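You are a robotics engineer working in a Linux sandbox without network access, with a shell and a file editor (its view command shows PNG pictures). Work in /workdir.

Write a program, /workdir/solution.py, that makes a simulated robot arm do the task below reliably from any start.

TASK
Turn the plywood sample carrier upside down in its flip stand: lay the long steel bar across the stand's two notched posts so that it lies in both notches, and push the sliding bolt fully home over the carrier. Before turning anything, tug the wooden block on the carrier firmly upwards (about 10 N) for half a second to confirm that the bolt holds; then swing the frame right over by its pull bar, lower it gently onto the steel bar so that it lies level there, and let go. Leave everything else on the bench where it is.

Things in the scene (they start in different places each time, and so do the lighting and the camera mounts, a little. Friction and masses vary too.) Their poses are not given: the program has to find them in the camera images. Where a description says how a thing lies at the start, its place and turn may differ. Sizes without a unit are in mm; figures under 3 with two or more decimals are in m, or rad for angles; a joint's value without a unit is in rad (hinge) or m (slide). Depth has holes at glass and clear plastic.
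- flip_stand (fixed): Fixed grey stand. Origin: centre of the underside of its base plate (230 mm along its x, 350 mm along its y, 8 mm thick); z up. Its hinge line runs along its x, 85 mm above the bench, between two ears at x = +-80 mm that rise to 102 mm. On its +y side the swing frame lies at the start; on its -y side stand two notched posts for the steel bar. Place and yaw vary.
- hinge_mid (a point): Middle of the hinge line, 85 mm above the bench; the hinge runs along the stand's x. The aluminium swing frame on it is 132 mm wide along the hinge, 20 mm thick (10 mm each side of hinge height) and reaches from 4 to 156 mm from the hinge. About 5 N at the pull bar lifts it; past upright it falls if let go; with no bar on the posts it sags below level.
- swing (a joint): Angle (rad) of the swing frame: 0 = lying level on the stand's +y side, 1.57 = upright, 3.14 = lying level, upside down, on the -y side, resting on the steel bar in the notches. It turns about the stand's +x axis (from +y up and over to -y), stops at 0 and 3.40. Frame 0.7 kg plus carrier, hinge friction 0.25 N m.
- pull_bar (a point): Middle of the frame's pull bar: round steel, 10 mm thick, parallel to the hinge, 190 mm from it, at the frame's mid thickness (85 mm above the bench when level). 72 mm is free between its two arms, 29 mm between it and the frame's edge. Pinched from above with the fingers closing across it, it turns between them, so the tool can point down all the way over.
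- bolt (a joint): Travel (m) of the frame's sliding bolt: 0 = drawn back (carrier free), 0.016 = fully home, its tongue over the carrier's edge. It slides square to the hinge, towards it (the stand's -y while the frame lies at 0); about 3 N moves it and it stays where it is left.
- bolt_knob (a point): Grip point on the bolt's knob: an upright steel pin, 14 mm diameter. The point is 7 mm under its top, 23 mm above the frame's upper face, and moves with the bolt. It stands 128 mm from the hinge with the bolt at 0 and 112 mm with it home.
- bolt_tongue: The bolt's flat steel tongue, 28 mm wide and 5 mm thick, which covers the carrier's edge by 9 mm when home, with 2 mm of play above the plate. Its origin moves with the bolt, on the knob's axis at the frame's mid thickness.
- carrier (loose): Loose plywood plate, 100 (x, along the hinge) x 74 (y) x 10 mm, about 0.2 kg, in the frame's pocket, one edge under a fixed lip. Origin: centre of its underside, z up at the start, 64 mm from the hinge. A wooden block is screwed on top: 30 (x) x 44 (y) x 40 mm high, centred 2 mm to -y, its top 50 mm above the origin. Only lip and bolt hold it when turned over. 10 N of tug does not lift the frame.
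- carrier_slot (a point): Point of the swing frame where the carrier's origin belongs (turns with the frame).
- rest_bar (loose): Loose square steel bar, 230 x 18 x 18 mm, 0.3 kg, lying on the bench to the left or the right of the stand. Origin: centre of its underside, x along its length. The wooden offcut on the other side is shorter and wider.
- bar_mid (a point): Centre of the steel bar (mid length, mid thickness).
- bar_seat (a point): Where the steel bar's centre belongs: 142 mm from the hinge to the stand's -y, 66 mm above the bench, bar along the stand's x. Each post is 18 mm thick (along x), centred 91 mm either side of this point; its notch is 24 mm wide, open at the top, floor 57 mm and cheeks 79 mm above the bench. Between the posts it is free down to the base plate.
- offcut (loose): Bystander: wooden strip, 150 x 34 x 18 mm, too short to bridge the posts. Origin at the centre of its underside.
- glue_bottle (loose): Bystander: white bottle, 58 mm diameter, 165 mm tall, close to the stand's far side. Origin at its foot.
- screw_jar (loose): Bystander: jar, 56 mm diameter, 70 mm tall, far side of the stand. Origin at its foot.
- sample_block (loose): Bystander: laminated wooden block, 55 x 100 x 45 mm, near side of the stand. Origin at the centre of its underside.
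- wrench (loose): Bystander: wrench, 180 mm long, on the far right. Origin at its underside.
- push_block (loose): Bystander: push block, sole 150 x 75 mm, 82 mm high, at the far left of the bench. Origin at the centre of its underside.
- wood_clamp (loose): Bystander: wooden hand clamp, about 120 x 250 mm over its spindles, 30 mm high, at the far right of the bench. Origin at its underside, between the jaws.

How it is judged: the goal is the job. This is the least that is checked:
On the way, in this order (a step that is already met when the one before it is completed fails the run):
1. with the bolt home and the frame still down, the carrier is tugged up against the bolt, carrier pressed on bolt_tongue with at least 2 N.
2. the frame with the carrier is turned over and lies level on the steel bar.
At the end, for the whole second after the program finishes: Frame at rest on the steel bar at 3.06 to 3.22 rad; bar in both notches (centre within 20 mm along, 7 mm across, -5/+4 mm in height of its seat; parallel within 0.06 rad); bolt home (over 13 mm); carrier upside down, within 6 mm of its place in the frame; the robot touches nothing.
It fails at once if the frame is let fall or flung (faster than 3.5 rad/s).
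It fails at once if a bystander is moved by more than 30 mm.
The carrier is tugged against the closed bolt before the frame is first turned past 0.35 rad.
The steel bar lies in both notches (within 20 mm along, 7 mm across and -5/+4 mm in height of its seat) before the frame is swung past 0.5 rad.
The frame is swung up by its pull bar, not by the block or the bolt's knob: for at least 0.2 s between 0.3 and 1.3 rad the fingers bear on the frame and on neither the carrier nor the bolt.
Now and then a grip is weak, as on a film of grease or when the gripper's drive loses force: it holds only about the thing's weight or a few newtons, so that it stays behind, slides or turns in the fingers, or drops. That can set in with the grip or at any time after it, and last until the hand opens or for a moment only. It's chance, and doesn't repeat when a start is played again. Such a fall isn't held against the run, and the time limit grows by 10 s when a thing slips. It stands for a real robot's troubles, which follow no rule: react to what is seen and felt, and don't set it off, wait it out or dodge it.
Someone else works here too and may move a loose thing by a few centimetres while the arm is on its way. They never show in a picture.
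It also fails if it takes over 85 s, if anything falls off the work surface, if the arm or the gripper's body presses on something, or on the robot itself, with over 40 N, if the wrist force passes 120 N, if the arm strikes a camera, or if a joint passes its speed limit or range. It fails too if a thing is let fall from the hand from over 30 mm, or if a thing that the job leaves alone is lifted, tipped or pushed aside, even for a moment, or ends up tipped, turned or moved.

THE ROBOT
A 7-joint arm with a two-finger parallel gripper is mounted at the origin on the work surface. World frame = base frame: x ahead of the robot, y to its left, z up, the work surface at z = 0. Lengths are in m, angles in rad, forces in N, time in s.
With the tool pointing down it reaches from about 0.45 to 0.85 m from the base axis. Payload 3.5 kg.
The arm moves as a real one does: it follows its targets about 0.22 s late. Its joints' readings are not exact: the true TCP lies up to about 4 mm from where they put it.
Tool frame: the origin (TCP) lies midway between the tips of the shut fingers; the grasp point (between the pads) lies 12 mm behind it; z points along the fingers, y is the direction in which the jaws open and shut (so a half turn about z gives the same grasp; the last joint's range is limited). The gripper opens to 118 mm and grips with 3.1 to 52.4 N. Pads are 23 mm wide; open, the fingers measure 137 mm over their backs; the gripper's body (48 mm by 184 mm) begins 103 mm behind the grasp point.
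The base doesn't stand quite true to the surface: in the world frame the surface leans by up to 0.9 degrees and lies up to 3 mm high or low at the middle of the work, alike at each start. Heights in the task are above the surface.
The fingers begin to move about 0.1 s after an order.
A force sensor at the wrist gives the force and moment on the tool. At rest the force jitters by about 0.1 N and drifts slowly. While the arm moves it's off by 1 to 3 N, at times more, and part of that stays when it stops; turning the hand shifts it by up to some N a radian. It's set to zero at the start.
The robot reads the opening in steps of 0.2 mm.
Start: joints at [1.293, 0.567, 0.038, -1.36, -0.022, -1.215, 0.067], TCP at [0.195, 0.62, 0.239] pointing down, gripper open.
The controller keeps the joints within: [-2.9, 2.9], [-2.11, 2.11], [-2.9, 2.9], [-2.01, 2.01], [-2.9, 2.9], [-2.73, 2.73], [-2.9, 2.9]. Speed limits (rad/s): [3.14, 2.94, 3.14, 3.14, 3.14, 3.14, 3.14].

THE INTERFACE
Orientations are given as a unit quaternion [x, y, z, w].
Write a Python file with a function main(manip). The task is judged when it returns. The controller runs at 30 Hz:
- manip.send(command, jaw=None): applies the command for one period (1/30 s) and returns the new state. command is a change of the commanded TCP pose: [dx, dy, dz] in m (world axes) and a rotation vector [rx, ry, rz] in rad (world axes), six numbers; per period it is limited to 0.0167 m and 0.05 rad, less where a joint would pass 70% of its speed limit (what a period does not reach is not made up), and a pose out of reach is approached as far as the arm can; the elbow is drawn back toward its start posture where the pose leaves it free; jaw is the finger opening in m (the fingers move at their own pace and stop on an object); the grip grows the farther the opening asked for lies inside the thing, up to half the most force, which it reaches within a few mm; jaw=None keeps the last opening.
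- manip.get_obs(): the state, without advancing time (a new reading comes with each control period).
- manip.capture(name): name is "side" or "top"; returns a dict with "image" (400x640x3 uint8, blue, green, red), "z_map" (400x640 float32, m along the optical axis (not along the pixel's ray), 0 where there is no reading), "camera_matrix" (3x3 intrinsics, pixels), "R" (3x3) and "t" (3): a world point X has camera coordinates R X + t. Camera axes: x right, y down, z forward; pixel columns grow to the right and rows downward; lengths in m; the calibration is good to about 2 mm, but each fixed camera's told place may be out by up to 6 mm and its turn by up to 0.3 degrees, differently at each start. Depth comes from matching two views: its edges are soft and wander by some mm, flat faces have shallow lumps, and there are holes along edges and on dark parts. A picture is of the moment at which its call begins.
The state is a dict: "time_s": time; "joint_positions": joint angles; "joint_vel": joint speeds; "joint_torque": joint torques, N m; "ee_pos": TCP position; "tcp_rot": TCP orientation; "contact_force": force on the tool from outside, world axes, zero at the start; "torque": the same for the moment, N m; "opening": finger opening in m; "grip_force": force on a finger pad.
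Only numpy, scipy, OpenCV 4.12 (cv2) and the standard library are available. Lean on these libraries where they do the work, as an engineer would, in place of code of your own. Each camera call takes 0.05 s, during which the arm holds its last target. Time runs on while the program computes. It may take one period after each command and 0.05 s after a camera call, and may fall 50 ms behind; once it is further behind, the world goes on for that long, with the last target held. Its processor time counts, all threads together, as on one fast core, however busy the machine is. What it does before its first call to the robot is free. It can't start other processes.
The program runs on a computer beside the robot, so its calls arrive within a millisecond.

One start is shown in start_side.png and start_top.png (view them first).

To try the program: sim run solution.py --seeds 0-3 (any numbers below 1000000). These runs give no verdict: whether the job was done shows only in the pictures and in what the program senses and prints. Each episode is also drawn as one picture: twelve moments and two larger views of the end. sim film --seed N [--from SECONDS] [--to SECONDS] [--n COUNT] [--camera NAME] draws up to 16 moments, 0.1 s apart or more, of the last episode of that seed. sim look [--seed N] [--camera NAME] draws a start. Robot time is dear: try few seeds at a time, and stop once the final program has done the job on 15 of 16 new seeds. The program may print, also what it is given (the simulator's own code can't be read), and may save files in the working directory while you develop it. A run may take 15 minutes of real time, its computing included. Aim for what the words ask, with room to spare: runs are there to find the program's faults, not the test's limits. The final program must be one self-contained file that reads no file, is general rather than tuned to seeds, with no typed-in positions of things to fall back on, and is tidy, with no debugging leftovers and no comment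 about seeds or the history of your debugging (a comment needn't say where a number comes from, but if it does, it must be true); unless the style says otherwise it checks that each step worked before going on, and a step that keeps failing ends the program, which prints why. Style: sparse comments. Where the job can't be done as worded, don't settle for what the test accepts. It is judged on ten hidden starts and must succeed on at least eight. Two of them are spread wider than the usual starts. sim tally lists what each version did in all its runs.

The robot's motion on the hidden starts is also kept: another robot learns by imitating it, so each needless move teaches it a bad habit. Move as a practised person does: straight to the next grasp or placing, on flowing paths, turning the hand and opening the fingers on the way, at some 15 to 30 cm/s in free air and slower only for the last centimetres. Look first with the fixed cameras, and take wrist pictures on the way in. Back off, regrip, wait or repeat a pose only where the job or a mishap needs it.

View /workdir/start_side.png

View /workdir/start_top.png

```bash
cd /workdir; ls -la; sim --help; sim run --help; sim look --help; sim film --help; nproc; python3 -c "import matplotlib; print(matplotlib.__version__)"
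```

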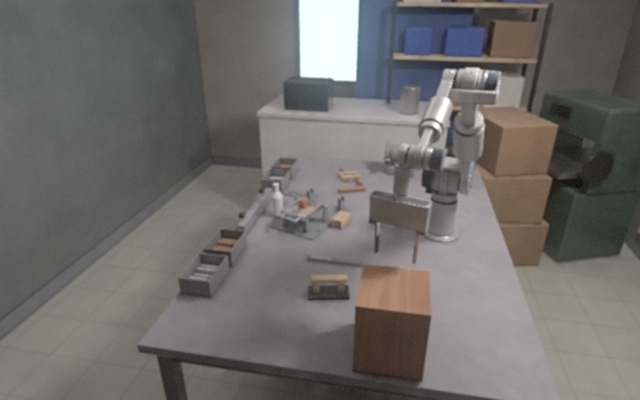

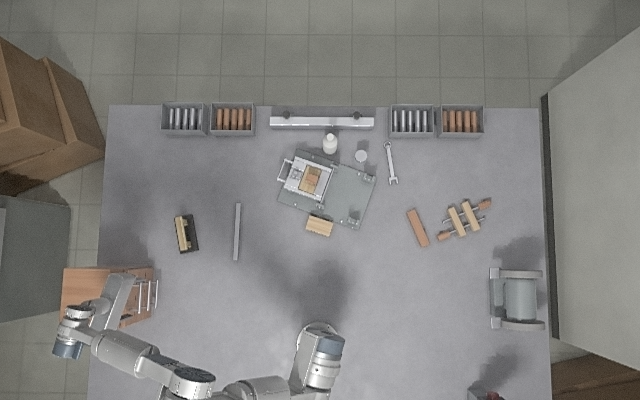

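```text
total 644
drwxr-xr-x  3 agent agent   4096 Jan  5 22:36 .
drwxr-xr-x 23 root  root    4096 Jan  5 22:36 ..
drwxr-xr-x  2 agent agent   4096 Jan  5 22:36 pics
-rw-r--r--  1 agent agent 300771 Jan  1  1970 start_side.png
-rw-r--r--  1 agent agent 342170 Jan  1  1970 start_top.png
usage: sim [-h] {run,look,film,tally} ...

positional arguments:
  {run,look,film,tally}

options:
  -h, --help            show this help message and exit
usage: sim run [-h] [--seeds SEEDS] [--film] program

positional arguments:
  program

options:
  -h, --help     show this help message and exit
  --seeds SEEDS
  --film
usage: sim look [-h] [--seed SEED] [--camera CAMERA]

options:
  -h, --help       show this help message and exit
  --seed SEED
  --camera CAMERA
usage: sim film [-h] [--seed SEED] [--from START] [--to STOP] [--n N]
                [--camera CAMERA]

options:
  -h, --help       show this help message and exit
  --seed SEED
  --from START
  --to STOP
  --n N
  --camera CAMERA
4
Traceback (most recent call last):
  File "<string>", line 1, in <module>
    import matplotlib; print(matplotlib.__version__)
    ^^^^^^^^^^^^^^^^^
ModuleNotFoundError: No module named 'matplotlib'
```

```bash
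cd /workdir; mkdir -p data; cat > grab.py <<'E'
import numpy as np, pickle, time, os
def main(manip):
    o=manip.get_obs()
    d={'obs':o,'top':[manip.capture('top') for _ in range(6)],'side':[manip.capture('side') for _ in range(6)]}
    n=len(os.listdir('/workdir/data'))
    name='/workdir/data/g_%d.pkl'%int(abs(d['top'][0]['t'][0])*1e7)
    pickle.dump(d,open(name,'wb'))
    print(name,o)
    for c in('top','side'):
        k=d[c][0];print(k['camera_matrix'],k['R'],k['t'],-k['R'].T@k['t'])
E
sim run grab.py --seeds 0-1; ls data pics
```

```text
seed 0: ran (1.9 s)
  peaks (forces smoothed over 0.04 s; joint_speed as a share of its limit): {'wrist_N': 0.11, 'joint_speed': 0.0}
  printed:
    /workdir/data/g_245131.pkl {'time_s': 0.0, 'joint_positions': array([ 1.29276946,  0.56742667,  0.0386326 , -1.36060275, -0.02201759,
           -1.21535193,  0.06703655]), 'joint_vel': array([-3.07949081e-03, -1.28793019e-03, -2.22559861e-03, -8.50491530e-05,
            1.68349329e-03,  4.27544294e-03,  4.08195266e-04]), 'joint_torque': array([ 3.44411509e-01, -5.46703748e+01, -1.52839077e+00,  1.52625999e+01,
           -5.52195278e-01,  1.18767919e-02,  3.47107234e-03]), 'ee_pos': array([0.19494088, 0.61977322, 0.2377707 ]), 'tcp_rot': array([ 8.06253968e-01,  5.91569156e-01, -5.65610274e-04,  3.91875627e-04]), 'contact_force': array([0., 0., 0.]), 'torque': array([-0.00215246, -0.00139229, -0.00323764]), 'grip_force': 0.0, 'opening': 0.11799000000000001}
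    [[417.58053489   0.         320.59279748]
     [  0.         417.58053489 202.80899709]
     [  0.           0.           1.        ]] [[-0.00735864 -0.99995662  0.00571065]
     [-0.99074266  0.00651646 -0.1355969 ]
     [ 0.1355538  -0.0066556  -0.99074763]] [-0.02451317  0.54716587  1.60621308] [ 0.3241919  -0.01738739  1.66568578]
    [[430.76714477   0.         328.16935489]
     [  0.         430.76714477 200.63515389]
     [  0.           0.           1.        ]] [[-0.98231672 -0.18693428  0.01046104]
     [-0.0906454   0.42595472 -0.90019219]
     [ 0.16382085 -0.88522209 -0.43536718]] [0.52443226 0.13757194 1.96145189] [0.20630212 1.77575549 0.97230686]
seed 1: ran (1.9 s)
  peaks (forces smoothed over 0.04 s; joint_speed as a share of its limit): {'wrist_N': 0.11, 'joint_speed': 0.0}
  printed:
    /workdir/data/g_7177.pkl {'time_s': 0.0, 'joint_positions': array([ 1.29279277,  0.56744803,  0.03860009, -1.36062596, -0.02201101,
           -1.21529027,  0.06699047]), 'joint_vel': array([-0.00265022, -0.00019773,  0.00337509,  0.0024545 ,  0.00205198,
            0.00204719,  0.00124922]), 'joint_torque': array([ 3.44924682e-01, -5.46665563e+01, -1.52655508e+00,  1.52671454e+01,
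           -5.48793809e-01,  1.33433621e-02,  3.41128496e-03]), 'ee_pos': array([0.19494331, 0.61977916, 0.23774969]), 'tcp_rot': array([ 8.06242100e-01,  5.91585340e-01, -5.56043095e-04,  3.90494464e-04]), 'contact_force': array([0., 0., 0.]), 'torque': array([ 0.00319493, -0.00730986,  0.0021627 ]), 'grip_force': 0.0, 'opening': 0.11799000000000001}
    [[417.58053489   0.         320.59279748]
     [  0.         417.58053489 202.80899709]
     [  0.           0.           1.        ]] [[-2.00026940e-02 -9.99799923e-01  8.23325264e-05]
     [-9.89691142e-01  1.97887700e-02 -1.41844447e-01]
     [ 1.41814438e-01 -2.91875484e-03 -9.89888956e-01]] [-7.17777483e-04  5.42713104e-01  1.62600711e+00] [ 0.30651271 -0.00671134  1.68654738]
    [[430.76714477   0.         328.16935489]
     [  0.         430.76714477 200.63515389]
     [  0.           0.           1.        ]] [[-0.9857039  -0.16624901 -0.02736957]
     [-0.04868624  0.43656109 -0.89835631]
     [ 0.16129934 -0.8841808  -0.43841401]] [0.52742435 0.11486844 1.98219497] [0.20575001 1.79015541 0.9866502 ]
2 run
data:
g_245131.pkl
g_7177.pkl

pics:
```

```bash
cd /workdir; cat > v.py <<'E'
import pickle,sys,numpy as np,cv2
d=pickle.load(open(sys.argv[1],'rb'))
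def cloud(k,z):
    K=k['camera_matrix'];v,u=np.mgrid[:400,:640]
    P=np.stack([(u-K[0,2])/K[0,0]*z,(v-K[1,2])/K[1,1]*z,z],-1)
    return (P-k['t'])@k['R']
for c,(x0,x1,y0,y1) in (('top',(220,440,125,275)),('side',(240,390,175,277))):
    L=d[c];k=L[0]
    im=np.mean([q['image'] for q in L],0).astype(np.uint8)
    zs=np.array([q['z_map'] for q in L]);zs[zs==0]=np.nan
    z=np.nanmean(zs,0)
    print(c,np.nanmedian(np.nanstd(zs,0)[y0:y1,x0:x1]),np.std([q['image'] for q in L],0).mean())
    def col(z):
        h=cloud(k,z)[...,2];o=cv2.applyColorMap(np.clip((np.nan_to_num(h)+.01)/.15*255,0,255).astype(np.uint8),cv2.COLORMAP_TURBO);o[np.isnan(h)]=0;return o
    f=lambda a,i=cv2.INTER_NEAREST:cv2.resize(a[y0:y1,x0:x1],(880,600),interpolation=i)
    cv2.imwrite(f'pics/{c}.png',np.vstack([np.hstack([f(k['image']),f(im,cv2.INTER_CUBIC)]),np.hstack([f(col(zs[0])),f(col(z))])]))
E
python3 v.py data/g_245131.pkl 2>/dev/null
```

View /workdir/pics/top.png

View /workdir/pics/side.png

```text
top 0.0040416797 1.8015285003530361
side 0.006630625 1.4214675312701857
```

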